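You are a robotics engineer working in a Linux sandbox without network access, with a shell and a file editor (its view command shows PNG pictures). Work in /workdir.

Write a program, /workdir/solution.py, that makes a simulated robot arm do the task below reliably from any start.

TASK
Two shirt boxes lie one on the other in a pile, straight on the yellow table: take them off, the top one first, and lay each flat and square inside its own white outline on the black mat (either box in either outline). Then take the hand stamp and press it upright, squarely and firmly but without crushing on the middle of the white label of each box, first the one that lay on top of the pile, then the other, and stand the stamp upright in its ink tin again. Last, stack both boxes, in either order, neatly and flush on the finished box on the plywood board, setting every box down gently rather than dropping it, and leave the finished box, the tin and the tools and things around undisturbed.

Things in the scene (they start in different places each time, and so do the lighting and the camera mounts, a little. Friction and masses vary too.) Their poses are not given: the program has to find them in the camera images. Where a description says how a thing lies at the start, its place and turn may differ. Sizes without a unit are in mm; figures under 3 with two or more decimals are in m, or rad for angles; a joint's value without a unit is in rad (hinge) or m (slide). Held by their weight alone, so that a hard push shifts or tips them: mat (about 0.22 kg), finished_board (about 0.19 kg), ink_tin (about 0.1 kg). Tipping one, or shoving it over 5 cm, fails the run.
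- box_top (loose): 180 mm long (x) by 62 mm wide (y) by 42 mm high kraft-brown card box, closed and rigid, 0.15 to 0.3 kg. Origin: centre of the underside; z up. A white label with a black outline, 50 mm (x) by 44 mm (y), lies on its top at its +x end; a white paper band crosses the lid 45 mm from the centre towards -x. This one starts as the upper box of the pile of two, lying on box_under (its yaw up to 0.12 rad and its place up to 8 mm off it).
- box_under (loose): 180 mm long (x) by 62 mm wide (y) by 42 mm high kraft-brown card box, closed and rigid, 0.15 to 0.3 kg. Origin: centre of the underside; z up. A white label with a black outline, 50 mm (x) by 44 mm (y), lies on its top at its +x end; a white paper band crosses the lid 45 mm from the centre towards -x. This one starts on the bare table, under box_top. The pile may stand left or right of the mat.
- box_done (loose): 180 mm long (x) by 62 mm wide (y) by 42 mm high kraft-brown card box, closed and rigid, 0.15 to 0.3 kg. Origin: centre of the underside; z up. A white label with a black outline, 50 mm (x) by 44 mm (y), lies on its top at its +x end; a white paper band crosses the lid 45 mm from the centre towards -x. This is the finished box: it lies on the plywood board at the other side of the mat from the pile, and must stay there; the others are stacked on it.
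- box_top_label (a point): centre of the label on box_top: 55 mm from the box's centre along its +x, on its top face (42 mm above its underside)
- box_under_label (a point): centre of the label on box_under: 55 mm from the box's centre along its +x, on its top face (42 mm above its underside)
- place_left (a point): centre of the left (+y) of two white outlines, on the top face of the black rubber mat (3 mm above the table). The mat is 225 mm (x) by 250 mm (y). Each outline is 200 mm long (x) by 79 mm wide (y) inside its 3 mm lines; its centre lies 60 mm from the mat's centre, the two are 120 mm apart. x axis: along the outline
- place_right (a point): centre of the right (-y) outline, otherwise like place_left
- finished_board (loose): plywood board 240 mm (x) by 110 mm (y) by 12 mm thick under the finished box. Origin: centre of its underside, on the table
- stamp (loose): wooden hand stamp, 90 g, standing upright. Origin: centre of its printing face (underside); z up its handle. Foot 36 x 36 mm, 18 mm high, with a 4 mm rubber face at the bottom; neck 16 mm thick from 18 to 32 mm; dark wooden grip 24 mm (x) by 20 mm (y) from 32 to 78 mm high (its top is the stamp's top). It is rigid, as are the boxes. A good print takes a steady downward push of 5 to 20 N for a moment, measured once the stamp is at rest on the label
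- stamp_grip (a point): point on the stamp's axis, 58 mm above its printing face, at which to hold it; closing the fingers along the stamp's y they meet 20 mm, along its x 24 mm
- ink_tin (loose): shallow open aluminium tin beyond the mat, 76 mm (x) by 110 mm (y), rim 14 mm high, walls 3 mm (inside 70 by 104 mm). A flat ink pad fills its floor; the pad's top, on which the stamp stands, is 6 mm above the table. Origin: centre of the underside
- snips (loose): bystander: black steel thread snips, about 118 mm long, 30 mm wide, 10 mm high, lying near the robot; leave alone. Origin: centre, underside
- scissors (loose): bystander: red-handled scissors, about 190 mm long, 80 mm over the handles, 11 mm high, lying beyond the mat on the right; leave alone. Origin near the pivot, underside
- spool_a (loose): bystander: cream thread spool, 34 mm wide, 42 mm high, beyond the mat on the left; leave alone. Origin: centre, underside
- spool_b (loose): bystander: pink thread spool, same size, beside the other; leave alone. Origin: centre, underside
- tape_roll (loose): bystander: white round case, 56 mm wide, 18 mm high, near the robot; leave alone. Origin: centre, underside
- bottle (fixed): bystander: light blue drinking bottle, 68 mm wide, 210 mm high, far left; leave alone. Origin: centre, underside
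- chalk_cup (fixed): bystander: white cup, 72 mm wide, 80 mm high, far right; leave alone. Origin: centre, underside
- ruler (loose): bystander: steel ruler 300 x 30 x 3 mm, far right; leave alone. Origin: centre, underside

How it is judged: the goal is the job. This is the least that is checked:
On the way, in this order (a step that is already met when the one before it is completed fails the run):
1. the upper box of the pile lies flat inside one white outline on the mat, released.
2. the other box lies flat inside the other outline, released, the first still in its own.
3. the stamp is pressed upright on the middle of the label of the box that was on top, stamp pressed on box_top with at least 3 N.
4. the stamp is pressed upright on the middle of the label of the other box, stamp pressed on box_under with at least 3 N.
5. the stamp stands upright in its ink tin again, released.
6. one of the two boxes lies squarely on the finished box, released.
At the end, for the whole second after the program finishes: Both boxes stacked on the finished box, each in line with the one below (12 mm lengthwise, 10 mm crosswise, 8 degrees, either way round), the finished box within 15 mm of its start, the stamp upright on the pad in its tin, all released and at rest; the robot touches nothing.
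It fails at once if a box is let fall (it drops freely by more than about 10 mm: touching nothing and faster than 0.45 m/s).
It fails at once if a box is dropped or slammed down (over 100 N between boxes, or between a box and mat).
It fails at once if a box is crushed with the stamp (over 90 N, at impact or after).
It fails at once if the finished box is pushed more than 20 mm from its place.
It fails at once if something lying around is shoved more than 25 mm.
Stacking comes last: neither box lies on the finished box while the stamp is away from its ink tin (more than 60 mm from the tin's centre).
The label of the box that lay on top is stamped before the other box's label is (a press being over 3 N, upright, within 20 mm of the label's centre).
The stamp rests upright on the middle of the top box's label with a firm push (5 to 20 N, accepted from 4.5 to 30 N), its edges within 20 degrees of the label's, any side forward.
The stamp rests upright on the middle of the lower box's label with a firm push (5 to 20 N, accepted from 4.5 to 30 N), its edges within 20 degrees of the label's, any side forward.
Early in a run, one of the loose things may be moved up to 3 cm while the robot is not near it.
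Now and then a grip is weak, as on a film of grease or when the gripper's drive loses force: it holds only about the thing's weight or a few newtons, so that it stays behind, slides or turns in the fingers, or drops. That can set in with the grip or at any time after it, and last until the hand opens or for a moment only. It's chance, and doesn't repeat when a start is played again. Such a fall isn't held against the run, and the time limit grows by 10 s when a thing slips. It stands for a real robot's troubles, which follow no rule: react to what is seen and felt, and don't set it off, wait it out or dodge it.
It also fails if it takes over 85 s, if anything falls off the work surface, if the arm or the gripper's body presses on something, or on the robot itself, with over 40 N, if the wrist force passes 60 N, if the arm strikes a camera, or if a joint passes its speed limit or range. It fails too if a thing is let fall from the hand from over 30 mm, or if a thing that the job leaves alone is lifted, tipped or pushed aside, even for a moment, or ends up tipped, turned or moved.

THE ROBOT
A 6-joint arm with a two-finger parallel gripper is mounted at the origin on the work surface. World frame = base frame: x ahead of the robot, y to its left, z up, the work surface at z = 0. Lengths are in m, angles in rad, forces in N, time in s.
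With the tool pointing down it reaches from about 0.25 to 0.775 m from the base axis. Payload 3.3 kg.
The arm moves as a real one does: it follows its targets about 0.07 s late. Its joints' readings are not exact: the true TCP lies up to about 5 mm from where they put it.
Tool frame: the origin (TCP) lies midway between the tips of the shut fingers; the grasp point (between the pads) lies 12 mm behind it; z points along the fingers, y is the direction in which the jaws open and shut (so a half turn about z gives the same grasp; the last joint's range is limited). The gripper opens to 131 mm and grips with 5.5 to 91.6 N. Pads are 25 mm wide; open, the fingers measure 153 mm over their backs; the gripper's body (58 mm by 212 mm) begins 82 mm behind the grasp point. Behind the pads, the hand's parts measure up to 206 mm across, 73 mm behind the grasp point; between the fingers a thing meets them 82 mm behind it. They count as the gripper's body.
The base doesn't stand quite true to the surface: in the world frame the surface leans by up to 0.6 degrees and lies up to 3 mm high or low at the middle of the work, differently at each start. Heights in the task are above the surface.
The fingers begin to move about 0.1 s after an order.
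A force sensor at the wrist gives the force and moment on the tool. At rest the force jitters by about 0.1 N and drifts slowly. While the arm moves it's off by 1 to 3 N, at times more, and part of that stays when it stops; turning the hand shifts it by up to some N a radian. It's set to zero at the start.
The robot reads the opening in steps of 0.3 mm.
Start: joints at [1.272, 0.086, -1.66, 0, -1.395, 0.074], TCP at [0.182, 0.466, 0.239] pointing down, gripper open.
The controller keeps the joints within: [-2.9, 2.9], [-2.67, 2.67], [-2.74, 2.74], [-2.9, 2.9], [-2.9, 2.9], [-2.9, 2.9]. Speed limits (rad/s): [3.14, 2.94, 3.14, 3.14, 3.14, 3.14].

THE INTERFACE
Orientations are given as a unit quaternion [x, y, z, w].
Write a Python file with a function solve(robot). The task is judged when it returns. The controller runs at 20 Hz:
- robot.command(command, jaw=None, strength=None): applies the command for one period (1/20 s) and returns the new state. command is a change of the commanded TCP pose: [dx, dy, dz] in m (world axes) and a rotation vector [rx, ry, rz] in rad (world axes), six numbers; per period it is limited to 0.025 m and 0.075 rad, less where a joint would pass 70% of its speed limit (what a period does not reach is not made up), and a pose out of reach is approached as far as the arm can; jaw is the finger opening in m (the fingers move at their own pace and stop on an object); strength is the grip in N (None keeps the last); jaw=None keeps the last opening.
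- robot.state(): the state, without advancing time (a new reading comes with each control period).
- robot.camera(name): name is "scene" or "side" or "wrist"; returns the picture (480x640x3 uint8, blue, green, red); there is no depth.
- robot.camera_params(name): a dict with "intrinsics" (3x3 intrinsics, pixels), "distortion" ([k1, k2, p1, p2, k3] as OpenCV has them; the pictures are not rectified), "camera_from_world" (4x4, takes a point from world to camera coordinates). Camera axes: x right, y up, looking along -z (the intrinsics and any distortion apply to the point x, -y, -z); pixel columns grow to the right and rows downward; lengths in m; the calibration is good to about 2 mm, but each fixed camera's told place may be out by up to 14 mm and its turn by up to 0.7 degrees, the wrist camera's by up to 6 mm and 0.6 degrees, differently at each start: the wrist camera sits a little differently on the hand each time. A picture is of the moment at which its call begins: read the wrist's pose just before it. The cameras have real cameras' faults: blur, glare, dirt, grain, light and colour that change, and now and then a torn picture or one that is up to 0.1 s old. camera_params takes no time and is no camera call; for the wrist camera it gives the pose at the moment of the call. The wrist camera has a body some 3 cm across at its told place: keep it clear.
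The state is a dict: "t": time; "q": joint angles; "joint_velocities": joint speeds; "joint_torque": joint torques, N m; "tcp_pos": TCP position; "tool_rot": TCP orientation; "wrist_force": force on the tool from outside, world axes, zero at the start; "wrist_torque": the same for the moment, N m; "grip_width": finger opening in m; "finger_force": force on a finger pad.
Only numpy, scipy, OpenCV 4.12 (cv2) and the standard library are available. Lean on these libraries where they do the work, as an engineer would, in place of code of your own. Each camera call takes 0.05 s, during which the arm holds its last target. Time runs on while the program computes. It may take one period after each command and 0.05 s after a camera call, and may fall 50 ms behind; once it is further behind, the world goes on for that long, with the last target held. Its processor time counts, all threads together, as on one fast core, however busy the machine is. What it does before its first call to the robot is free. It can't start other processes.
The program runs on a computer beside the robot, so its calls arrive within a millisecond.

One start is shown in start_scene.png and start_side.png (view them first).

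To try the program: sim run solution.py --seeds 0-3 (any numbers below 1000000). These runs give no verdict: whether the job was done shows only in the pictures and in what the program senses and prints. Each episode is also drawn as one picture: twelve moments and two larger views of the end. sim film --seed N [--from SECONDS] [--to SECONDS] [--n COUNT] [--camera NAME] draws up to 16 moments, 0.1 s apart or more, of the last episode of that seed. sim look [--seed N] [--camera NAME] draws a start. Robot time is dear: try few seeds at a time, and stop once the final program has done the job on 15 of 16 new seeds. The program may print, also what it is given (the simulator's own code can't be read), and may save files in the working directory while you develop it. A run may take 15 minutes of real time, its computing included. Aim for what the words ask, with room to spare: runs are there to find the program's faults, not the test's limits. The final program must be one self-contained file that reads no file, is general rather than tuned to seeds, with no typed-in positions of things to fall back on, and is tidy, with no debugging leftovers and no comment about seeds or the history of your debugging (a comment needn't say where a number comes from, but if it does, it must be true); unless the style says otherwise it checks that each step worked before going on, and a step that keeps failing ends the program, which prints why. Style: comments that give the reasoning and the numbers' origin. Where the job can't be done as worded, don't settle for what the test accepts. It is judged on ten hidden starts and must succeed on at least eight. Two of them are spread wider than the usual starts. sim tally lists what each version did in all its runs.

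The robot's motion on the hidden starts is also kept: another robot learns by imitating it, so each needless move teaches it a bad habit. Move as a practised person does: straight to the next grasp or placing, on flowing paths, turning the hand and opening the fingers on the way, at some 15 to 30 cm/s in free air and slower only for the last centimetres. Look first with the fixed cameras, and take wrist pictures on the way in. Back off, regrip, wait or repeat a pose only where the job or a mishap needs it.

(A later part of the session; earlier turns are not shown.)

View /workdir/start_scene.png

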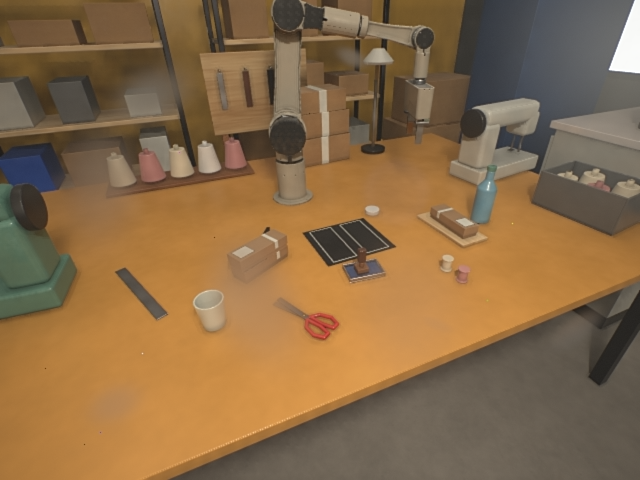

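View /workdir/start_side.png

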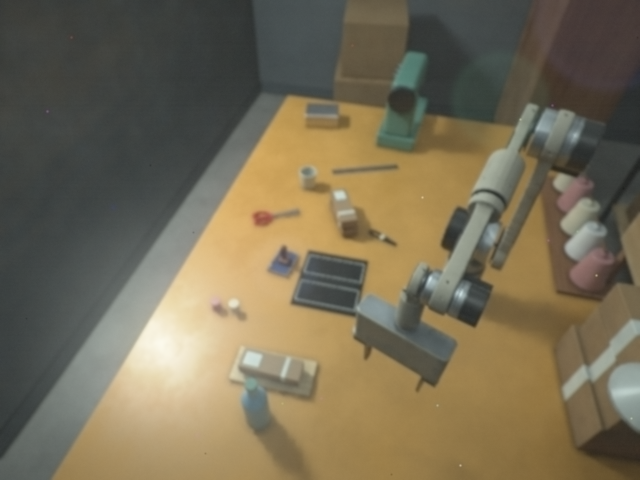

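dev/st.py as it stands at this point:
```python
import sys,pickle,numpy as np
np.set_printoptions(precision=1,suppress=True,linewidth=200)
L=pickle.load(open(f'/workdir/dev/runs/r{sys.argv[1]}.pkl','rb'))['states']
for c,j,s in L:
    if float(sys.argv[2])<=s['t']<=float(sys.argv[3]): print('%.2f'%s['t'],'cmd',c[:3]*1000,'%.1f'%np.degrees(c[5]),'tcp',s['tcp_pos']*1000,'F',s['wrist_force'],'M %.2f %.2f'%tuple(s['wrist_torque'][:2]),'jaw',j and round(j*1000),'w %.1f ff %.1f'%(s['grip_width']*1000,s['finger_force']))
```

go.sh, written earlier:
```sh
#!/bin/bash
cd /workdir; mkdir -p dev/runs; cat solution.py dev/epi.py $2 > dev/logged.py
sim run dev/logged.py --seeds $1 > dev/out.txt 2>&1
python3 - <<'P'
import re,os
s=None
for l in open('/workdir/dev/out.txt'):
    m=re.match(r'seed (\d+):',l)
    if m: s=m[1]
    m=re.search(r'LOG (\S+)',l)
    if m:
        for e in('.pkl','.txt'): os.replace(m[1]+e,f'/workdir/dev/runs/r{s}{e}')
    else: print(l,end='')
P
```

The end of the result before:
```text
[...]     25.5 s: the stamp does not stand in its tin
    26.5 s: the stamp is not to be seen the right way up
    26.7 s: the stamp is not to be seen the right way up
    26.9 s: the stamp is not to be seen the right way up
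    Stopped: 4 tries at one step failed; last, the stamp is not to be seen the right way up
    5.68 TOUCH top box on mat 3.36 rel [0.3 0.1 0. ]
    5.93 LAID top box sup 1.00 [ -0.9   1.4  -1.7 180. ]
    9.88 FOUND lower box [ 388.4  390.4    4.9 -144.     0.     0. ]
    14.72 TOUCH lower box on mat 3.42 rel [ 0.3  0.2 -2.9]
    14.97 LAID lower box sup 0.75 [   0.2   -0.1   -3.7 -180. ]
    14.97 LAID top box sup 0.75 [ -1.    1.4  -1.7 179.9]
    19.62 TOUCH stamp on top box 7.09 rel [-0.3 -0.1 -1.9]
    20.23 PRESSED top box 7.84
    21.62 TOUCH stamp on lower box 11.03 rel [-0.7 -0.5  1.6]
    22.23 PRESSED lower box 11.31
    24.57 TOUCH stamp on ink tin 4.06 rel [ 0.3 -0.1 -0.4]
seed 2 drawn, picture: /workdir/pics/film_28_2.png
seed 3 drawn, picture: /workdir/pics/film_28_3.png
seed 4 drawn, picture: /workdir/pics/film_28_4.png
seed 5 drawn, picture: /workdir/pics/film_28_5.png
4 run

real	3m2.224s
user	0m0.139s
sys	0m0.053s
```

```bash
cd /workdir; sed -n '/on ink tin/,$p' dev/runs/r4.txt; python3 dev/st.py 4 25.6 28.7 | awk 'NR<26||NR%3==0'; sed -n '/LAID top box sup 0.00/,/PRESSED top/p' dev/runs/r4.txt; echo; sed -n '/on ink tin/,$p' dev/runs/r2.txt | head -16; echo; sed -n '/LAID top/,/FOUND/p' dev/runs/r5.txt | head -22; sed -n '/on ink tin/,$p' dev/runs/r5.txt | head -16; sim film --seed 4 --from 26.0 --to 28.7 --n 12 --camera side
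```

```text
23.88 TOUCH stamp on ink tin 5.53 rel [ 0.3  0.1 -1.2]
24.63 PIC 29 wrist
24.63   sight ink tin True score 0.66 sup 1.00 [658.9  24.3   1.4   0.1  -0.   -0. ] -> [659.4  24.4   0.7  -0.1] hand [650.1  27.1 101.2  -0.4] v [-90.1  27.2 154.1]
24.63   sight stamp None score 0.50 sup 0.00 [659.8  24.6   6.7  -0.1   0.    0. ] -> [659.8  24.6   6.7  -0.1] hand [650.1  27.1 101.2  -0.4] v [-90.1  27.2 154.1]
24.73 PIC 30 wrist
24.73   sight ink tin True score 0.69 sup 1.00 [658.6  24.5   0.8  -0.1  -0.   -0. ] -> [659.1  24.2   1.3  -0.1] hand [626.6  30.2 106.6  -0.7] v [-235.1   31.2   53.7]
24.73   sight stamp None score 0.53 sup 0.00 [659.8  24.6   7.3  -0.1   0.    0. ] -> [659.8  24.6   7.3  -0.1] hand [626.6  30.2 106.6  -0.7] v [-235.1   31.2   53.7]
24.83 PIC 31 wrist
24.83   sight ink tin True score 0.74 sup 0.50 [658.2  25.4   1.1  -0.1  -0.   -0. ] -> [659.1  24.3   1.3  -0. ] hand [602.   34.  105.1  -1.1] v [-246.    38.   -14.4]
24.83   sight stamp True score 0.64 sup 0.63 [661.6  26.2   7.3  -1.2   0.    0. ] -> [660.   24.9   6.9  -0.7] hand [602.   34.  105.1  -1.1] v [-246.    38.   -14.4]
25.08 PIC 32 wrist
25.08   sight top box True score 0.84 sup 0.92 [501.   49.7  11.9 177.   -0.    0. ] -> [500.7  49.6   8.8 177. ] hand [528.6  45.5 100.   -2.4] v [-354.6   44.   -18.9]
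25.28 PIC 33 wrist
25.28   sight top box True score 0.84 sup 1.00 [499.7  49.2   4.2 177.1   0.   -0. ] -> [502.   49.    9.3 177. ] hand [503.1  50.4  99.9  -2.8] v [-38.2  14.7 -17.5]
26.28 PIC 34 wrist
26.28 CLOSED top box ff 18.00 61.98 sup 0.40 [  0.2  -0.9  -8.9 180.    0.   -0. ] expected [  0.4  -0.8 -12.7 180.    0.    0. ]
26.73 MISHAP in touch_down the top box stayed behind
26.73 MISHAP in lay the top box stayed behind
26.88 PIC 35 wrist
26.88   sight top box False score 0.41 sup 0.45 [501.3  73.9  23.7 176.8   0.    0. ] -> [501.2  73.   23.2 176.7] hand [503.6  68.8  71.8  -1.5] v [ 13.4 199.   94.1]
27.08 PIC 36 wrist
27.08   sight top box False score 0.49 sup 0.54 [503.2 113.9  23.4 177.2   0.    0. ] -> [501.2  73.   23.2 176.7] hand [501.3  97.3  79.3   0.5] v [-37.9  28.3  38.9]
27.28 PIC 37 wrist
27.28   sight top box True score 0.58 sup 0.52 [502.6 106.7  25.7 177.    0.    0. ] -> [503.  112.1  23.6 177.2] hand [500.2  77.9 103.3  -2.3] v [   1.2 -123.8  151.9]
28.58 MISHAP in pick the fingers closed to 43 mm on the top box
28.58 MISHAP in lay the fingers closed to 43 mm on the top box
29.73 PIC 38 wrist
29.93 MISHAP in find the top box is not to be seen the right way up
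30.08 PIC 39 wrist
30.32 MISHAP in find the top box is not to be seen the right way up
25.63 cmd [ 0.1 -0.  -7.2] -0.0 tcp [502.   50.6  49.4] F [-0.4  3.6 -1.1] M 0.11 -0.02 jaw 92 w 92.0 ff 0.0
25.68 cmd [ 0.  -0.  -6.4] -0.0 tcp [502.1  50.6  42. ] F [ 0.3  3.6 -0.7] M 0.11 -0.01 jaw 92 w 92.0 ff 0.0
25.73 cmd [ 0.   0.  -5.1] 0.0 tcp [502.1  50.6  35.3] F [-0.6  3.4 -0.7] M 0.11 -0.02 jaw 92 w 92.0 ff 0.0
25.78 cmd [ 0.   0.  -3.5] 0.0 tcp [501.7  50.5  29.6] F [-0.2  3.3 -0.9] M 0.11 -0.01 jaw 92 w 92.0 ff 0.0
25.83 cmd [ 0.   0.  -1.9] 0.0 tcp [501.3  50.4  25.3] F [ 0.3  3.1 -1.5] M 0.10 -0.00 jaw 92 w 92.0 ff 0.0
25.88 cmd [ 0.   0.  -0.8] 0.0 tcp [501.1  50.4  22.9] F [ 0.1  3.2 -0.9] M 0.11 0.00 jaw 0.0 w 92.0 ff 0.0
25.93 cmd [ 0.   0.  -0.2] 0.0 tcp [501.2  50.4  22. ] F [-0.   3.4 -0.5] M 0.10 0.01 jaw 0.0 w 92.0 ff 0.0
25.98 cmd [ 0.  0. -0.] 0.0 tcp [501.5  50.5  22. ] F [0.  3.7 0. ] M 0.12 0.01 jaw 0.0 w 86.9 ff 0.0
26.03 cmd [0. 0. 0.] 0.0 tcp [501.6  50.3  22. ] F [0.2 3.7 0.1] M 0.11 0.00 jaw 0.0 w 77.5 ff 0.0
26.08 cmd [0. 0. 0.] 0.0 tcp [501.6  50.1  22. ] F [0.1 3.6 0.1] M 0.11 0.01 jaw 0.0 w 66.5 ff 0.0
26.13 cmd [0. 0. 0.] 0.0 tcp [501.6  49.9  22. ] F [0.3 4.8 1. ] M 0.43 0.01 jaw 0.0 w 62.0 ff 18.0
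26.18 cmd [0. 0. 0.] 0.0 tcp [501.6  49.9  22. ] F [0.1 6.  0.9] M 0.58 0.01 jaw 0.0 w 62.0 ff 18.0
26.23 cmd [0. 0. 0.] 0.0 tcp [501.6  49.8  22. ] F [0.1 6.1 0.7] M 0.58 0.02 jaw 0.0 w 62.0 ff 18.0
26.33 cmd [0.  0.  0.3] 0.0 tcp [501.6  49.6  22. ] F [-0.1  5.9  0.2] M 0.54 0.02 jaw 0.0 w 62.0 ff 16.4
26.38 cmd [0.  0.  1.2] 0.0 tcp [501.6  49.5  22. ] F [-0.   5.5 -0.6] M 0.46 0.01 jaw 0.0 w 62.0 ff 15.7
26.43 cmd [0.  0.  2.9] 0.0 tcp [501.8  49.5  22.4] F [-0.4  4.6 -1.9] M 0.27 0.08 jaw 0.0 w 62.0 ff 15.7
26.48 cmd [0. 0. 5.] 0.0 tcp [501.9  49.3  24. ] F [ 0.7  4.7 -2.6] M 0.29 -0.14 jaw 0.0 w 62.0 ff 15.6
26.53 cmd [-0.   0.1  7.1] 0.0 tcp [500.1  49.   27.4] F [ 0.4  4.1 -3.7] M 0.26 -0.05 jaw 0.0 w 62.0 ff 15.6
26.58 cmd [-0.   0.8  8.3] 0.1 tcp [498.5  48.7  33.5] F [-0.2  4.1 -3.2] M 0.26 0.05 jaw 0.0 w 62.0 ff 15.6
26.63 cmd [-0.   2.4  8.1] 0.2 tcp [498.7  48.7  41.9] F [ 0.   2.9 -2.1] M -0.06 0.05 jaw 0.0 w 62.0 ff 15.6
26.68 cmd [-0.   5.   6.6] 0.4 tcp [499.8  49.4  51.1] F [ 1.4 -1.4  0.9] M -0.58 -0.00 jaw 0.0 w 54.6 ff 1.1
26.73 cmd [-0.1  8.   4.6] 0.6 tcp [501.1  52.8  59.6] F [ 0.  -1.   2.5] M -0.61 0.03 jaw 0.0 w 31.1 ff 1.3
26.78 cmd [-0.1 10.6  2.7] 0.8 tcp [502.9  58.9  67.1] F [-1.6 -5.1 11.9] M -1.25 0.79 jaw 92 w 19.0 ff 16.3
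26.83 cmd [-0.1 16.   2.5] 1.2 tcp [503.6  68.8  71.8] F [-2.8 -5.6 20.2] M -1.65 0.78 jaw 92 w 15.3 ff 19.7
26.93 cmd [-0.1  8.   3.7] 0.6 tcp [504.7  90.6  76.1] F [0.8 4.5 0.1] M 0.20 -0.07 jaw 92 w 29.7 ff 0.0
27.03 cmd [-0.1 -8.6  9.8] -1.1 tcp [501.3  97.3  79.3] F [ 0.6  5.9 -2.1] M 0.30 -0.03 jaw 92 w 52.1 ff 0.0
27.23 cmd [-0.1 -2.7  4.6] -0.6 tcp [500.2  77.9 103.3] F [-0.5  2.6  0.6] M -0.01 0.03 jaw 92 w 89.7 ff 0.0
27.43 cmd [ 0.2  4.  -0. ] 0.0 tcp [502.5  73.2 113.8] F [ 0.2  2.2 -0.7] M -0.02 0.02 jaw 92 w 92.0 ff 0.0
27.58 cmd [ 0.3  7.7 -2.4] 0.1 tcp [502.7  89.  112.8] F [-0.3  3.4  1.1] M 0.07 -0.03 jaw 92 w 92.0 ff 0.0
27.73 cmd [ 0.1  1.4 -6.7] 0.0 tcp [503.7 110.5 101.7] F [-0.2  5.   1. ] M 0.26 0.02 jaw 92 w 92.0 ff 0.0
27.88 cmd [ 0.   0.  -7.5] 0.0 tcp [505.1 114.   80.1] F [0.2 4.  0.7] M 0.12 0.00 jaw 92 w 92.0 ff 0.0
28.03 cmd [ 0.   0.  -6.4] 0.0 tcp [503.9 113.6  56.8] F [ 0.   3.2 -0.8] M 0.10 0.00 jaw 92 w 92.0 ff 0.0
28.18 cmd [ 0.   0.  -1.9] 0.0 tcp [502.8 113.3  39.9] F [-0.5  4.  -1.3] M 0.10 0.01 jaw 92 w 92.0 ff 0.0
28.33 cmd [ 0.  0. -0.] 0.0 tcp [502.7 113.3  36.4] F [ 0.1  3.2 -0.1] M 0.10 -0.00 jaw 0.0 w 86.9 ff 0.0
28.48 cmd [0. 0. 0.] 0.0 tcp [502.9 113.1  36.5] F [ 0.  -2.7  5.1] M -1.22 0.04 jaw 0.0 w 55.2 ff 2.5
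28.63 cmd [0.  0.  0.1] 0.0 tcp [503.  113.   36.5] F [-0.5  3.4  1.8] M 0.13 0.15 jaw 92 w 43.3 ff 17.6
13.53 LAID top box sup 0.00 [  -1.    -0.1    0.5 -179.4]
13.68 PIC 19 wrist
13.68   sight ink tin False score 0.65 sup 0.97 [659.9  24.6   1.   -0.1   0.    0. ] -> [659.9  24.6   1.   -0.1] hand [495.7 -70.8  16.2  -3.4] v [0.2 0.  0.1]
13.68   sight stamp False score 0.61 sup 0.82 [659.7  24.4   7.   -6.1   0.    0. ] -> [659.7  24.4   7.   -6.1] hand [495.7 -70.8  16.2  -3.4] v [0.2 0.  0.1]
13.88 PIC 20 wrist
13.88   sight ink tin True score 0.80 sup 1.00 [659.5  24.5   2.   -0.1   0.    0. ] -> [659.9  24.6   1.2  -0.1] hand [490.3 -70.5  24.9  -3.4] v [-47.1   3.2 120.8]
13.88   sight stamp True score 0.65 sup 0.76 [659.3  24.7   7.2  -4.7   0.    0. ] -> [659.6  24.5   6.8  -5.4] hand [490.3 -70.5  24.9  -3.4] v [-47.1   3.2 120.8]
14.83 PIC 21 wrist
14.83   sight ink tin True score 0.78 sup 1.00 [660.5  25.2  -1.3  -0.1  -0.   -0. ] -> [660.1  24.8  -0.2  -0.1] hand [658.9  23.9 103.6  -5.3] v [ 67.7  48.4 -88.6]
14.83   sight stamp None score 0.52 sup 0.00 [659.6  24.5   5.8  -5.4  -0.    0. ] -> [659.6  24.5   5.8  -5.4] hand [658.9  23.9 103.6  -5.3] v [ 67.7  48.4 -88.6]
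15.63 PIC 22 wrist
15.63 CLOSED stamp ff 17.83 20.09 sup 0.00 [  0.6   0.  -45.8   0.   -0.    0. ] expected [  0.6  -0.3 -45.8  -0.   -0.    0. ]
16.73 PIC 23 wrist
16.73   sight top box True score 0.68 sup 0.92 [500.   49.6  10.2 176.9   0.    0. ] -> [500.8  49.5   7.7 177.1] hand [510.8  43.  116.4  -3.7] v [-282.8   38.6   -1.7]
17.03 PIC 24 wrist
17.03   grip sup 1.00  [  0.6   0.  -45.8   0.   -0.    0. ]
17.03   sight top box True score 0.73 sup 0.88 [498.9  50.5  11.3 176.9  -0.    0. ] -> [500.6  49.7   8.2 177. ] hand [448.9  51.3 113.   -2.9] v [-95.3  14.4 -38.2]
18.38 TOUCH stamp on top box 3.86 rel [-0.2 -0.1 -4.8]
18.98 PRESSED top box 10.16

23.18 TOUCH stamp on ink tin 4.44 rel [ 0.2  0.2 -0.3]
23.93 PIC 29 wrist
23.93   sight ink tin True score 0.81 sup 1.00 [690.5 -59.7   1.2  -3.9  -0.   -0. ] -> [690.8 -59.6   1.4  -3.8] hand [680.3 -59.7 102.1  -3.8] v [-107.7   -4.   149.7]
23.93   sight stamp None score 0.67 sup 0.00 [690.9 -59.4   7.4  -3.7   0.    0. ] -> [690.9 -59.4   7.4  -3.7] hand [680.3 -59.7 102.1  -3.8] v [-107.7   -4.   149.7]
24.03 PIC 30 wrist
24.03   sight ink tin True score 0.78 sup 0.83 [690.9 -59.9   1.5  -3.8  -0.   -0. ] -> [690.9 -59.9   1.2  -3.9] hand [656.3 -59.7 107.   -3.7] v [-239.7   -0.7   49.2]
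24.03   sight stamp None score 0.44 sup 0.00 [690.9 -59.4   7.2  -3.7   0.    0. ] -> [690.9 -59.4   7.2  -3.7] hand [656.3 -59.7 107.   -3.7] v [-239.7   -0.7   49.2]
24.13 PIC 31 wrist
24.13   sight ink tin True score 0.80 sup 1.00 [690.4 -59.9   1.2  -3.9  -0.   -0. ] -> [690.8 -59.9   1.3  -3.9] hand [631.5 -59.8 105.2  -3.7] v [-247.9   -0.7  -18.1]
24.13   sight stamp None score 0.46 sup 0.00 [690.9 -59.4   7.3  -3.7   0.    0. ] -> [690.9 -59.4   7.3  -3.7] hand [631.5 -59.8 105.2  -3.7] v [-247.9   -0.7  -18.1]
25.18 PIC 32 wrist
25.24 FOUND stamp [689.7 -59.    7.3  85.8   0.    0. ]
25.34 PIC 33 wrist
25.34   sight ink tin True score 0.82 sup 0.98 [690.2 -60.2   2.   -4.4  -0.   -0. ] -> [690.8 -59.9   1.3  -4. ] hand [672.1 -59.4 192.7  -3.5] v [-5.6 11.4 -6.4]
25.34   sight stamp None score 0.49 sup 0.00 [689.7 -59.    7.3  85.8   0.    0. ] -> [689.7 -59.    7.3  85.8] hand [672.1 -59.4 192.7  -3.5] v [-5.6 11.4 -6.4]
25.44 PIC 34 wrist

5.93 LAID top box sup 1.00 [ -0.9   1.4  -1.7 180. ]
7.38 PIC 12 wrist
7.38   sight lower box None score 0.73 sup 0.06 [381.3 375.    1.9  36.2   0.    0. ] -> [ 389.4  389.7    3.4 -143.5] hand [431.  210.9  81.7  20.4] v [-66.2 281.5  20.2]
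7.58 PIC 13 wrist
7.58   sight lower box None score 0.71 sup 0.00 [382.2 374.3   3.7  36.    0.    0. ] -> [ 389.4  389.7    3.4 -143.5] hand [417.8 264.4  85.   25.3] v [-76.2 300.4  19.9]
7.78 PIC 14 wrist
7.78   sight lower box None score 0.63 sup 0.00 [383.1 374.4   3.6  36.6   0.    0. ] -> [ 389.4  389.7    3.4 -143.5] hand [404.9 318.7  88.5  30.2] v [-76.9 297.5  20.3]
7.98 PIC 15 wrist
7.98   sight lower box None score 0.49 sup 0.14 [395.6 381.8   3.4  37.4   0.    0. ] -> [ 389.4  389.7    3.4 -143.5] hand [393.1 369.9  91.7  34.8] v [-63.2 251.3  16. ]
8.18 PIC 16 wrist
8.18   sight lower box None score 0.52 sup 0.14 [393.8 382.1   4.9  36.2   0.    0. ] -> [ 389.4  389.7    3.4 -143.5] hand [388.6 390.1  92.   36.6] v [-12.4  17.3  -4.9]
8.38 PIC 17 wrist
8.38   sight lower box None score 0.52 sup 0.16 [393.5 382.4   4.8  35.9   0.    0. ] -> [ 389.4  389.7    3.4 -143.5] hand [388.4 390.   91.9  36.6] v [-0.3 -0.1  0.2]
8.58 PIC 18 wrist
8.58   sight lower box None score 0.52 sup 0.16 [394.  382.1   4.7  36.3   0.    0. ] -> [ 389.4  389.7    3.4 -143.5] hand [388.8 390.4  92.2  36.6] v [3.1 2.4 1. ]
8.78 PIC 19 wrist
8.78   sight lower box None score 0.52 sup 0.14 [393.5 382.6   4.6  35.7   0.    0. ] -> [ 389.4  389.7    3.4 -143.5] hand [389.1 390.3  91.8  36.6] v [ 0.4 -0.5 -1.6]
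8.78 MISHAP in pick the lower box is not where it was last seen
8.78 MISHAP in lay the lower box is not where it was last seen
9.63 PIC 20 wrist
9.88 FOUND lower box [ 388.4  390.4    4.9 -144.     0.     0. ]
14.97 LAID top box sup 0.75 [ -1.    1.4  -1.7 179.9]
24.57 TOUCH stamp on ink tin 4.06 rel [ 0.3 -0.1 -0.4]
25.32 PIC 37 wrist
25.32   sight ink tin True score 0.78 sup 1.00 [696.5  52.8   0.6   2.6  -0.    0. ] -> [696.7  52.6   1.3   2.4] hand [687.3  47.3 102.1   2. ] v [-94.9 -56.4 150.6]
25.32   sight stamp None score 0.70 sup 0.00 [696.9  52.3   7.3   2.4   0.    0. ] -> [696.9  52.3   7.3   2.4] hand [687.3  47.3 102.1   2. ] v [-94.9 -56.4 150.6]
25.43 PIC 38 wrist
25.43   sight ink tin True score 0.82 sup 1.00 [695.9  52.6   0.2   2.4  -0.    0. ] -> [696.7  52.9   0.7   2.4] hand [665.2  38.  107.3   1.5] v [-220.6  -92.7   51.5]
25.43   sight stamp None score 0.48 sup 0.00 [696.9  52.3   6.7   2.4   0.    0. ] -> [696.9  52.3   6.7   2.4] hand [665.2  38.  107.3   1.5] v [-220.6  -92.7   51.5]
25.52 PIC 39 wrist
25.52   sight ink tin True score 0.83 sup 0.93 [695.5  52.4   0.2   2.2  -0.    0. ] -> [696.7  53.    0.6   2.4] hand [642.6  27.8 105.9   1. ] v [-226.  -101.9  -13.3]
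25.52   sight stamp None score 0.41 sup 0.00 [696.9  52.3   6.6   2.4   0.    0. ] -> [696.9  52.3   6.6   2.4] hand [642.6  27.8 105.9   1. ] v [-226.  -101.9  -13.3]
26.57 PIC 40 wrist
26.63 MISHAP in find the stamp is not to be seen the right way up
26.78 PIC 41 wrist
26.78 MISHAP in find the stamp is not to be seen the right way up
26.93 PIC 42 wrist
27.00 MISHAP in find the stamp is not to be seen the right way up
picture: /workdir/pics/part_0_4.png
```

```bash
cd /workdir && cat -n solution.py | sed -n 1,420p
```

```bash
cd /workdir && cat -n solution.py | sed -n 420,900p
```

```bash
cd /workdir && cat dev/epi.py dev/go.sh dev/st.py dev/pics.py; ls dev dev/runs; sim tally
```

```text
     1	"""Lay two shirt boxes out on the mat, stamp their labels, and stack them on the finished box.
     2	
     3	Seeing: the two fixed cameras give a rough layout (1 to 2 cm) by matching drawn templates. Wrist
     4	pictures taken on the way in refine each target to a millimetre or two by fitting its edges. The
     5	load is measured by the same camera as the place it goes to, so the camera's errors mostly cancel.
     6	Moving: a lead point runs along straight pieces and the hand follows a running mean of it, which
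     7	rounds the corners and lets a goal be corrected without stopping.
     8	Touching: arm and boxes are so stiff that a contact gives 1 to 2.5 N per mm/s of speed (measured),
     9	so the last millimetres are crept, and the wrist force ends the move.
    10	
    11	Lengths are in m. Poses are 4x4 matrices; the hand's frame is the tool's with z up, not down.
    12	Sizes of things and of the gripper are the task's, unless a comment says otherwise.
    13	"""
    14	import copy
    15	from collections import deque
    16	
    17	import cv2
    18	import numpy as np
    19	from scipy import fft, ndimage
    20	from scipy.spatial.transform import Rotation
    21	
    22	cv2.setNumThreads(1)  # all threads' time is counted, so more of them gain nothing
    23	
    24	PERIOD = .05
    25	TRAVEL_SPEED, LIFT_SPEED, SINK_SPEED = .28, .2, .15
    26	TURN_SPEED = 1.1     # rad/s; the controller allows 1.5
    27	CREEP_SPEED = .007   # meets a surface with about 10 N, which is also a good push for the stamp
    28	GRIP = 18.           # six times the heaviest box's weight, yet gentle enough for card
    29	JAW_ROOM = .03       # the fingers pass a thing 15 mm off on either side
    30	CLUTTER = .042       # the tallest bystanders that aren't looked for: the spools
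    31	CLEARANCE = .018     # kept above whatever is passed over
    32	LIFT = .045          # more than the fingers overlap a thing, so one that stays behind isn't dragged
    33	ATTEMPTS = 4
    34	
    35	
    36	class Failure(Exception):
    37	    """The job can't go on."""
    38	
    39	
    40	class Mishap(Exception):
    41	    """A step went wrong; it can be tried again, once `lost` (if given) has been found."""
    42	
    43	    def __init__(self, why, lost=None):
    44	        super().__init__(why)
    45	        self.lost = lost
    46	
    47	
    48	# ---------------------------------------------------------------- geometry
    49	
    50	def frame(x=0., y=0., z=0., yaw=0., pitch=0., roll=0.):
    51	    T = np.eye(4)
    52	    T[:3, :3] = Rotation.from_euler("ZYX", [yaw, pitch, roll]).as_matrix()
    53	    T[:3, 3] = x, y, z
    54	    return T
    55	
    56	
    57	def coords(T):
    58	    """The inverse of frame()."""
    59	    return np.r_[T[:3, 3], Rotation.from_matrix(T[:3, :3]).as_euler("ZYX")]
    60	
    61	
    62	def between(A, B):
    63	    """Pose B as seen from pose A."""
    64	    return np.linalg.inv(A) @ B
    65	
    66	
    67	def apply(T, points):
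    68	    return points @ T[:3, :3].T + T[:3, 3]
    69	
    70	
    71	def wrap(angle, period=2 * np.pi):
    72	    return (angle + period / 2) % period - period / 2
    73	
    74	
    75	def facing(pose, yaw, period):
    76	    """The pose, turned about its z by the multiple of `period` that comes nearest to `yaw`."""
    77	    return pose @ frame(yaw=period * round(wrap(yaw - coords(pose)[3]) / period))
    78	
    79	
    80	def block(length, width, z0, z1, x=0., y=0.):
    81	    """Corners of a cuboid, the top face first."""
    82	    return np.array([(x + i * length / 2, y + j * width / 2, z) for z in (z1, z0)
    83	                     for i, j in ((1, 1), (-1, 1), (-1, -1), (1, -1))])
    84	
    85	
    86	def drum(diameter, z0, z1):
    87	    """Corners of a twelve-sided stand-in for a cylinder, the top face first."""
    88	    return np.array([(diameter / 2 * np.cos(a), diameter / 2 * np.sin(a), z) for z in (z1, z0)
    89	                     for a in np.arange(12) * np.pi / 6])
    90	
    91	
    92	def gaps(poses, corners, posts):
    93	    """Level distance from a cuboid in the hand to each post (x, y, radius, top), for each pose."""
    94	    d = posts[None, :, :2] - poses[:, None, :2]
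    95	    d = (d[..., 0] + 1j * d[..., 1]) * np.exp(-1j * poses[:, 3:4])
    96	    d = np.dstack([d.real, d.imag])
    97	    return np.linalg.norm(d - np.clip(d, corners.min(0)[:2], corners.max(0)[:2]), axis=2) - posts[:, 2]
    98	
    99	
   100	def fingers(opening):
   101	    """The two fingers, each (153 - 131) / 2 = 11 mm thick."""
   102	    return [block(.025, .011, 0, .094, y=side * (opening + .011) / 2) for side in (1, -1)]
   103	
   104	
   105	HAND_BODY = block(.058, .212, .094, .15)
   106	HAND_BULK = block(.058, .212, .085, .15)  # with the parts that carry the fingers
   107	
   108	
   109	# ---------------------------------------------------------------- what things look like
   110	
   111	def tone(*bgr):
   112	    """Colours are compared as logarithms, in which exposure and tint are mere offsets."""
   113	    return np.log(np.array(bgr, np.float32) + 12)
   114	
   115	
   116	# Rough colours, judged from camera pictures; only their differences matter.
   117	TABLE, KRAFT, KRAFT_SIDE = tone(70, 140, 195), tone(90, 118, 155), tone(45, 72, 110)
   118	WHITE, BLACK, INK = tone(175, 185, 192), tone(42, 42, 45), tone(100, 70, 55)
   119	PLY, WOOD, DARK_WOOD = tone(90, 140, 170), tone(65, 95, 145), tone(45, 52, 72)
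   120	CHINA, SKY = tone(110, 135, 150), tone(135, 125, 85)
   121	
   122	# Kinds of edge: any change of colour, brighter or redder on its left (seen from above), a white line.
   123	ANY, BRIGHTER, REDDER, LINE = range(4)
   124	
   125	
   126	def edge(a, b, kind, spacing, weight=1.):
   127	    """Sample points along an edge, as rows of place (3), direction (3), kind and weight."""
   128	    a, b = np.array(a, float), np.array(b, float)
   129	    length = np.linalg.norm(b - a)
   130	    return np.array([[*p, *(b - a) / length, kind, weight]
   131	                     for p in np.linspace(a, b, round(length / spacing) + 2)[1:-1]])
   132	
   133	
   134	def rim(length, width, z, kind, spacing, weight=1., x=0., y=0.):
   135	    """The edges of a level rectangle, with its inside on their left."""
   136	    c = block(length, width, z, z, x, y)[:4]
   137	    return np.vstack([edge(c[i - 1], c[i], kind, spacing, weight) for i in range(4)])
   138	
   139	
   140	class Shape:
   141	    """Parts (corners, top colour, side colour; lowest first) to search for, and edges to fit.
   142	
   143	    Pictures are compared on the plane at `level`, in cells of size `cell`, out to `radius`.
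   144	    `ground` is the colour around the thing, None if that isn't known.
   145	    """
   146	
   147	    def __init__(self, parts, edges=None, level=0., ground=TABLE, cell=.005, radius=None, hue_only=False):
   148	        self.parts, self.edges, self.level, self.ground = parts, edges, level, ground
   149	        self.cell, self.hue_only = cell, hue_only
   150	        self.radius = radius or np.linalg.norm(parts[0][0][0, :2]) + .03
   151	
   152	
   153	# The label's white (48 x 42 mm inside its black line) and the band's width (12 mm) are measured
   154	# in wrist pictures. From aside a box's outline is easily confused with its foot, so it counts half.
   155	BOX_PARTS = [(block(.18, .062, 0, .042), KRAFT, KRAFT_SIDE),
   156	             (block(.048, .042, .042, .042, x=.055), WHITE, WHITE),
   157	             (block(.012, .062, .042, .042, x=-.045), WHITE, WHITE)]
   158	PAPER_EDGES = np.vstack([rim(.048, .042, .042, BRIGHTER, .004, x=.055),
   159	                         edge((-.039, -.031, .042), (-.039, .031, .042), BRIGHTER, .004),
   160	                         edge((-.051, .031, .042), (-.051, -.031, .042), BRIGHTER, .004)])
   161	BOX_EDGES = np.vstack([PAPER_EDGES, rim(.18, .062, .042, ANY, .007, .5)])
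   162	HELD_BOX_EDGES = np.vstack([PAPER_EDGES, rim(.18, .062, .042, ANY, .004)])
   163	BOX, ON_TABLE, ON_MAT = (Shape(BOX_PARTS, BOX_EDGES, .042, ground) for ground in (None, TABLE, BLACK))
   164	ON_PILE = Shape([(block(.18, .062, -.042, .042), KRAFT, KRAFT_SIDE)] + BOX_PARTS[1:], BOX_EDGES, .042)
   165	ON_BOARD = Shape([(block(.24, .11, -.012, 0), PLY, PLY)] + BOX_PARTS, BOX_EDGES, .042)
   166	LID = np.array([(x, y, .042) for x in np.linspace(-.09, .09, 10) for y in np.linspace(-.031, .031, 4)])
   167	
   168	# Drawing swells a polygon by about half a cell, so small parts are listed 1 to 4 mm undersize.
   169	MAT = Shape([(block(.225, .25, 0, 0), BLACK, BLACK)]
   170	            + [(block(length, width, 0, 0, y=y), colour, colour) for y in (-.06, .06)
   171	               for length, width, colour in ((.204, .083, WHITE), (.198, .077, BLACK))],
   172	            np.vstack([rim(.203, .082, 0, LINE, .008, y=y) for y in (-.06, .06)]))
   173	TIN = Shape([(block(.076, .11, 0, .014), WHITE, KRAFT), (block(.068, .102, .014, .014), INK, INK)],
   174	            rim(.073, .107, .014, LINE, .005), .014, cell=.004)
   175	STAMP_PARTS = [(block(.035, .035, 0, .018), WOOD, WOOD - .4),
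   176	               (block(.02, .018, .032, .078), DARK_WOOD, DARK_WOOD)]
   177	IN_TIN = Shape(STAMP_PARTS, rim(.036, .036, .018, REDDER, .003), .018, INK, .002)
   178	STAMP = Shape(STAMP_PARTS, rim(.036, .036, .018, ANY, .003), .018, None, .002)
   179	FOOT_FRONT = edge((.018, .016, .004), (.018, -.016, .004), BRIGHTER, .0015)  # against the label
   180	
   181	# Round things are shaded too unevenly to be matched by brightness.
   182	CUP = Shape([(drum(.072, 0, .08), CHINA, CHINA)], level=.04, radius=.16, hue_only=True)
   183	BOTTLE = Shape([(drum(.068, 0, .15), SKY, SKY)], level=.06, radius=.25, hue_only=True)
   184	
   185	
   186	def finger_edges(opening):
   187	    """The open fingers' outline for the wrist camera (fitted to pictures): tip, pad's rear, back."""
   188	    edges = []
   189	    for side in (1, -1):
   190	        y = side * opening / 2
   191	        edges += [edge((-.0125, y, .002), (.0125, y, .002), ANY, .002),
   192	                  edge((-.0125, y, .002), (-.0125, y, .022), ANY, .002),
   193	                  edge((.0125, y + side * .004, .002), (.0125, y + side * .0085, .062), ANY, .004)]
   194	    return np.vstack(edges)
   195	
   196	
   197	# ---------------------------------------------------------------- finding things in pictures
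   198	
   199	class View:
   200	    """A camera's geometry, its picture (if one was taken), and which pixels can be used."""
   201	
   202	    def __init__(self, params, image=None, hand=None):
   203	        self.K, self.distortion = params["intrinsics"], params["distortion"]
   204	        self.T = np.diag([1., -1, -1, 1]) @ params["camera_from_world"]
   205	        self.image = None if image is None else cv2.GaussianBlur(image, (3, 3), .6).astype(np.float32)
   206	        self.clear = np.ones((480, 640), np.uint8)
   207	        self.hand = hand
   208	        self.rewind, self.interval = np.eye(4), PERIOD  # takes the hand back by `interval` seconds
   209	
   210	    def project(self, points):
   211	        """Like cv2.projectPoints for these cameras (k1 and k2 only), without its costly Jacobian."""
   212	        p = apply(self.T, points)
   213	        n = p[..., :2] / np.maximum(p[..., 2:], .01)
   214	        if self.distortion.any():
   215	            r2 = (n * n).sum(-1, keepdims=True)
   216	            n = n * (1 + r2 * (self.distortion[0] + r2 * self.distortion[1]))
   217	        return n * self.K.diagonal()[:2] + self.K[:2, 2]
   218	
   219	    def behind(self, *solids):
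   220	        """A copy of the view in which whatever these convex solids cover counts as unseen."""
   221	        view = copy.copy(self)
   222	        view.clear = self.clear.copy()
   223	        for corners in solids:
   224	            hull = cv2.convexHull(self.project(corners).round().astype(np.int32))
   225	            cv2.fillConvexPoly(view.clear, hull, 0)
   226	            cv2.polylines(view.clear, [hull], True, 0, 4)
   227	        return view
   228	
   229	    def colours(self, pixels):
   230	        return cv2.remap(self.image, pixels.astype(np.float32), None, cv2.INTER_LINEAR)
   231	
   232	    def sees(self, pixels):
   233	        return cv2.remap(self.clear, pixels.astype(np.float32), None, cv2.INTER_NEAREST)
   234	
   235	    def share(self, shape, pose):
   236	        """The share of a thing's edges that is in sight."""
   237	        return self.sees(self.project(apply(pose, shape.edges[None, :, :3]))).mean()
   238	
   239	
   240	def template(shape, pose, eye, cell, n):
   241	    """Colours and mask (n x n cells) of a shape seen from `eye` and laid onto its level."""
   242	    level = pose[2, 3] + shape.level
   243	    canvas = np.empty((2 * n, 2 * n, 3), np.float32)
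   244	    canvas[:] = shape.parts[0][1] if shape.ground is None else shape.ground
   245	    mask = np.zeros((2 * n, 2 * n), np.uint8)
   246	    for index, (corners, top, side) in enumerate(shape.parts):
   247	        p = apply(pose, corners)
   248	        p = eye[:2] + (p[:, :2] - eye[:2]) * (eye[2] - level) / (eye[2] - p[:, 2:])
   249	        p = (((p - pose[:2, 3]) * 2 / cell + n + .5) * 16).astype(np.int32)
   250	        hull = cv2.convexHull(p)
   251	        cv2.fillConvexPoly(canvas, hull, side.tolist(), shift=4)
   252	        cv2.fillConvexPoly(canvas, p[:len(p) // 2], top.tolist(), shift=4)
   253	        cv2.fillConvexPoly(mask, hull, 1, shift=4)
   254	        if index == 0 and shape.ground is not None:
   255	            cv2.polylines(mask, [hull], True, 1, 9, shift=4)  # takes in two cells of the ground
   256	    canvas = cv2.resize(canvas, (n, n), interpolation=cv2.INTER_AREA)
   257	    return cv2.GaussianBlur(canvas, (3, 3), .7), np.ascontiguousarray(mask[::2, ::2])
   258	
   259	
   260	def search(views, shape, centre, reach, yaws, cell=None):
   261	    """Score (at most 1) and pose of the best match to a level shape within `reach` of `centre`.
   262	
   263	    The score is the normalised correlation over the cells that are both in the template and in
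   264	    sight. cv2.matchTemplate can't mask the picture, so the sums come from Fourier transforms.
   265	    """
   266	    cell = cell or shape.cell
   267	    window = np.arange(-int(reach / cell), int(reach / cell) + 1)
   268	    n = 2 * fft.next_fast_len(int((reach + shape.radius) / cell) + 1, real=True)
   269	    axis = (np.arange(n) - n // 2) * cell
   270	    plane = np.dstack([*np.meshgrid(axis, axis), np.full((n, n), shape.level)]) + centre
   271	
   272	    def spectra(colours, mask):
   273	        c = (colours - np.float32(cv2.mean(colours, mask)[:3])).transpose(2, 0, 1) * mask
   274	        if shape.hue_only:
   275	            c -= c.mean(0)
   276	        return fft.rfft2(np.concatenate([mask[None], (c * c).sum(0)[None], c]))
   277	
   278	    pictures = []
   279	    for view in views:
   280	        pixels = view.project(plane)
   281	        pictures.append((spectra(np.log(view.colours(pixels) + 12), view.sees(pixels)),
   282	                         np.linalg.inv(view.T)[:3, 3]))
   283	    matches = []
   284	    for yaw in yaws:
   285	        total = 0.
   286	        for P, eye in pictures:
   287	            colours, mask = template(shape, frame(*centre, yaw), eye, cell, n)
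   288	            T = spectra(colours, mask).conj()
   289	            sums = fft.irfft2(np.concatenate([P * T[0], T[1:] * P[0], (P[2:] * T[2:]).sum(0)[None]]))
   290	            sums = sums[:, window[:, None], window]
   291	            count, pp, p, tt, t, pt = np.maximum(sums[0], 1), sums[1], sums[2:5], sums[5], sums[6:9], sums[9]
   292	            grain = .003 * count  # keeps blank patches from matching by chance
   293	            spread = (pp - (p * p).sum(0) / count + grain) * (tt - (t * t).sum(0) / count + grain)
   294	            score = (pt - (p * t).sum(0) / count) / np.sqrt(np.maximum(spread, 1e-6))
   295	            score *= np.minimum(1, count / (.4 * mask.sum()))  # a mere sliver proves little
   296	            if len(views) > 1:  # cameras may disagree by a cell
   297	                score = .1 * score + .9 * ndimage.maximum_filter(score, 3)
   298	            total += score / len(views)
   299	        row, col = np.unravel_index(total.argmax(), total.shape)
   300	        matches.append((total[row, col], frame(*centre + [window[col] * cell, window[row] * cell, 0], yaw)))
   301	    return best(matches)
   302	
   303	
   304	def fit(view, edges, pose, freedom, spans=(8, 4, 2)):
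   305	    """Support (0 to 1) and pose of `edges` moved onto the picture's edges.
   306	
   307	    `freedom` is how far each of the pose's own six coordinates may be off; 0 holds one fixed.
   308	    Each round looks `span` pixels to either side of every edge point.
   309	    """
   310	    freedom = np.array(freedom, float)
   311	    axes = np.diag(freedom)[freedom > 0]
   312	    u = np.zeros(len(axes))
   313	    for span in spans:
   314	        T = pose @ frame(*u @ axes)
   315	        pixels = view.project(apply(T, edges[:, :3]))
   316	        along = view.project(apply(T, edges[:, :3] + .001 * edges[:, 3:6])) - pixels
   317	        normal = along[:, ::-1] * [1, -1] / np.linalg.norm(along, axis=1, keepdims=True)
   318	        steps = np.arange(-span - 2, span + 2.1, .5)
   319	        across = pixels[:, None] + steps[:, None] * normal[:, None]
   320	        seen = view.sees(across[:, 4:-4]).all(1)
   321	        if seen.sum() < 15:
   322	            return 0., pose
   323	        profile, pixels, normal, e = view.colours(across[seen]), pixels[seen], normal[seen], edges[seen]
   324	        profile /= profile.mean(1, keepdims=True) + 12
   325	        slope = 2 * ndimage.gaussian_filter1d(profile, 1., axis=1, order=1)
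   326	        ridge = -8 * ndimage.gaussian_filter1d(profile.mean(2), 2.2, axis=1, order=2)
   327	        response = np.choose(e[:, 6:7].astype(int),
   328	                             [np.sqrt((slope ** 2).mean(2)), slope.mean(2), slope[..., 2], ridge])
   329	        # Clear edges give 0.06 or more. Of those the nearest is taken, not the strongest,
   330	        # or the mat's white lines would win over a box's outline.
   331	        peaks = response * (response == ndimage.maximum_filter1d(response, 3, axis=1))
   332	        k = 4 + (np.tanh(peaks / .07) * np.exp(-.5 * (steps / span) ** 2))[:, 4:-4].argmax(1)
   333	        before, peak, after = (response[np.arange(len(k)), k + j] for j in (-1, 0, 1))
   334	        vertex = np.clip((after - before) / np.maximum(2 * (2 * peak - before - after), 1e-6), -1, 1)
   335	        found = pixels + (steps[k] + .5 * vertex)[:, None] * normal
   336	        weight = e[:, 7] * np.clip(peak / .06, 0, 1)
   337	
   338	        def miss(v):
   339	            return ((view.project(apply(pose @ frame(*v @ axes), e[:, :3])) - found) * normal).sum(1)
   340	
   341	        # Reweighted least squares: stray edges fade out while the pull towards `pose` stays whole.
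   342	        now = miss(u)
   343	        J = np.column_stack([(miss(u + d) - now) / 1e-3 for d in 1e-3 * np.eye(len(u))])
   344	        wanted = J @ u - now
   345	        for scale in span / np.array([2, 4, 5, 5]):
   346	            w = weight ** 2 / (1 + ((J @ u - wanted) / scale) ** 2)
   347	            u = np.linalg.solve(J.T * w @ J + .5 * np.eye(len(u)), J.T * w @ wanted)
   348	    # Edges of one direction alone fit just as well when slid along it, so the weaker direction counts.
   349	    good, lengthwise = (abs(miss(u)) < .9) & (peak > .02), abs(e[:, 3]) > abs(e[:, 4])
   350	    support = min(np.average(good[part], weights=e[part, 7]) for part in (lengthwise, ~lengthwise) if part.any())
   351	    return support, pose @ frame(*u @ axes)
   352	
   353	
   354	def best(results):
   355	    return max(results, key=lambda result: result[0])
   356	
   357	
   358	class Thing:
   359	    """Something on the table, and what is known of its pose."""
   360	
   361	    LAGS = np.array([.005, .035, .065, .095])  # a picture may be up to 0.1 s old
   362	
   363	    def __init__(self, name, shape, pose, period=2 * np.pi):
   364	        self.name, self.shape, self.pose, self.period = name, shape, pose, period
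   365	        self.sightings = deque(maxlen=4)
   366	        self.tilted = False
   367	
   368	    def put(self, pose):
   369	        """Take a pose found from close by with the hand at rest, in place of all earlier ones."""
   370	        self.sightings.clear()
   371	        self.note(pose, np.zeros(6), 0.)
   372	
   373	    def note(self, pose, drift, distance):
   374	        """Take in a sighting; says whether an earlier one bears it out.
   375	
   376	        `drift` is how the pose changes per second of the picture's age. Each sighting is given the
   377	        age that best reconciles it with the newest, at a cost if that is more than the least.
   378	        A camera turned by 0.8 degrees errs by 1.4% of the distance, so near sightings count most.
   379	        """
   380	        sigma = np.r_[np.full(3, .001 + .014 * distance), .03, .04, .04]
   381	        self.sightings.append((coords(pose) + self.LAGS[:, None] * drift, sigma ** 2 + (.015 * drift) ** 2))
   382	        options, variance = map(np.array, zip(*self.sightings))
   383	        options[..., 3] = options[-1, 0, 3] + wrap(options[..., 3] - options[-1, 0, 3], self.period)
   384	        stale, limit = 2. * (self.LAGS > self.LAGS[0]), 3 ** 2
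   385	        cost = ((options[-1][:, None, None] - options) ** 2 / (variance + variance[-1])[:, None]).sum(3) + stale
   386	        cost = cost[np.argmin(np.minimum(cost.min(2), limit).sum(1) + stale)]
   387	        agree, lag = np.flatnonzero(cost.min(1) < limit), cost.argmin(1)
   388	        if len(agree) > 1 or len(options) == 1:
   389	            self.pose = frame(*np.average(options[agree, lag[agree]], axis=0, weights=1 / variance[agree]))
   390	        return len(agree) > 1
   391	
   392	    def solids(self):
   393	        return [apply(self.pose, corners) for corners, _, _ in self.shape.parts if np.ptp(corners[:, 2])]
   394	
   395	
   396	# ---------------------------------------------------------------- moving
   397	
   398	class Arm:
   399	    """Follows `route`, a list of (coords, speed), through a 0.45 s window of half periods."""
   400	
   401	    WINDOW = np.hanning(19)[1:-1] / np.hanning(19).sum()
   402	    LAG = .225  # half the window
   403	
   404	    def __init__(self, robot):
   405	        self.robot = robot
   406	        self.state = robot.state()
   407	        self.sent = coords(self.hand)
   408	        self.jaw = .062 + JAW_ROOM
   409	        self.owed = self.calm = 0
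   410	        self.loads = deque([0.], maxlen=6)
   411	        self.halt()
   412	
   413	    @property
   414	    def hand(self):
   415	        T = np.eye(4)
   416	        T[:3, :3] = Rotation.from_quat(self.state["tool_rot"]).as_matrix() * [1, -1, -1]
   417	        T[:3, 3] = self.state["tcp_pos"]
   418	        return T
   419	
   420	    @property
```

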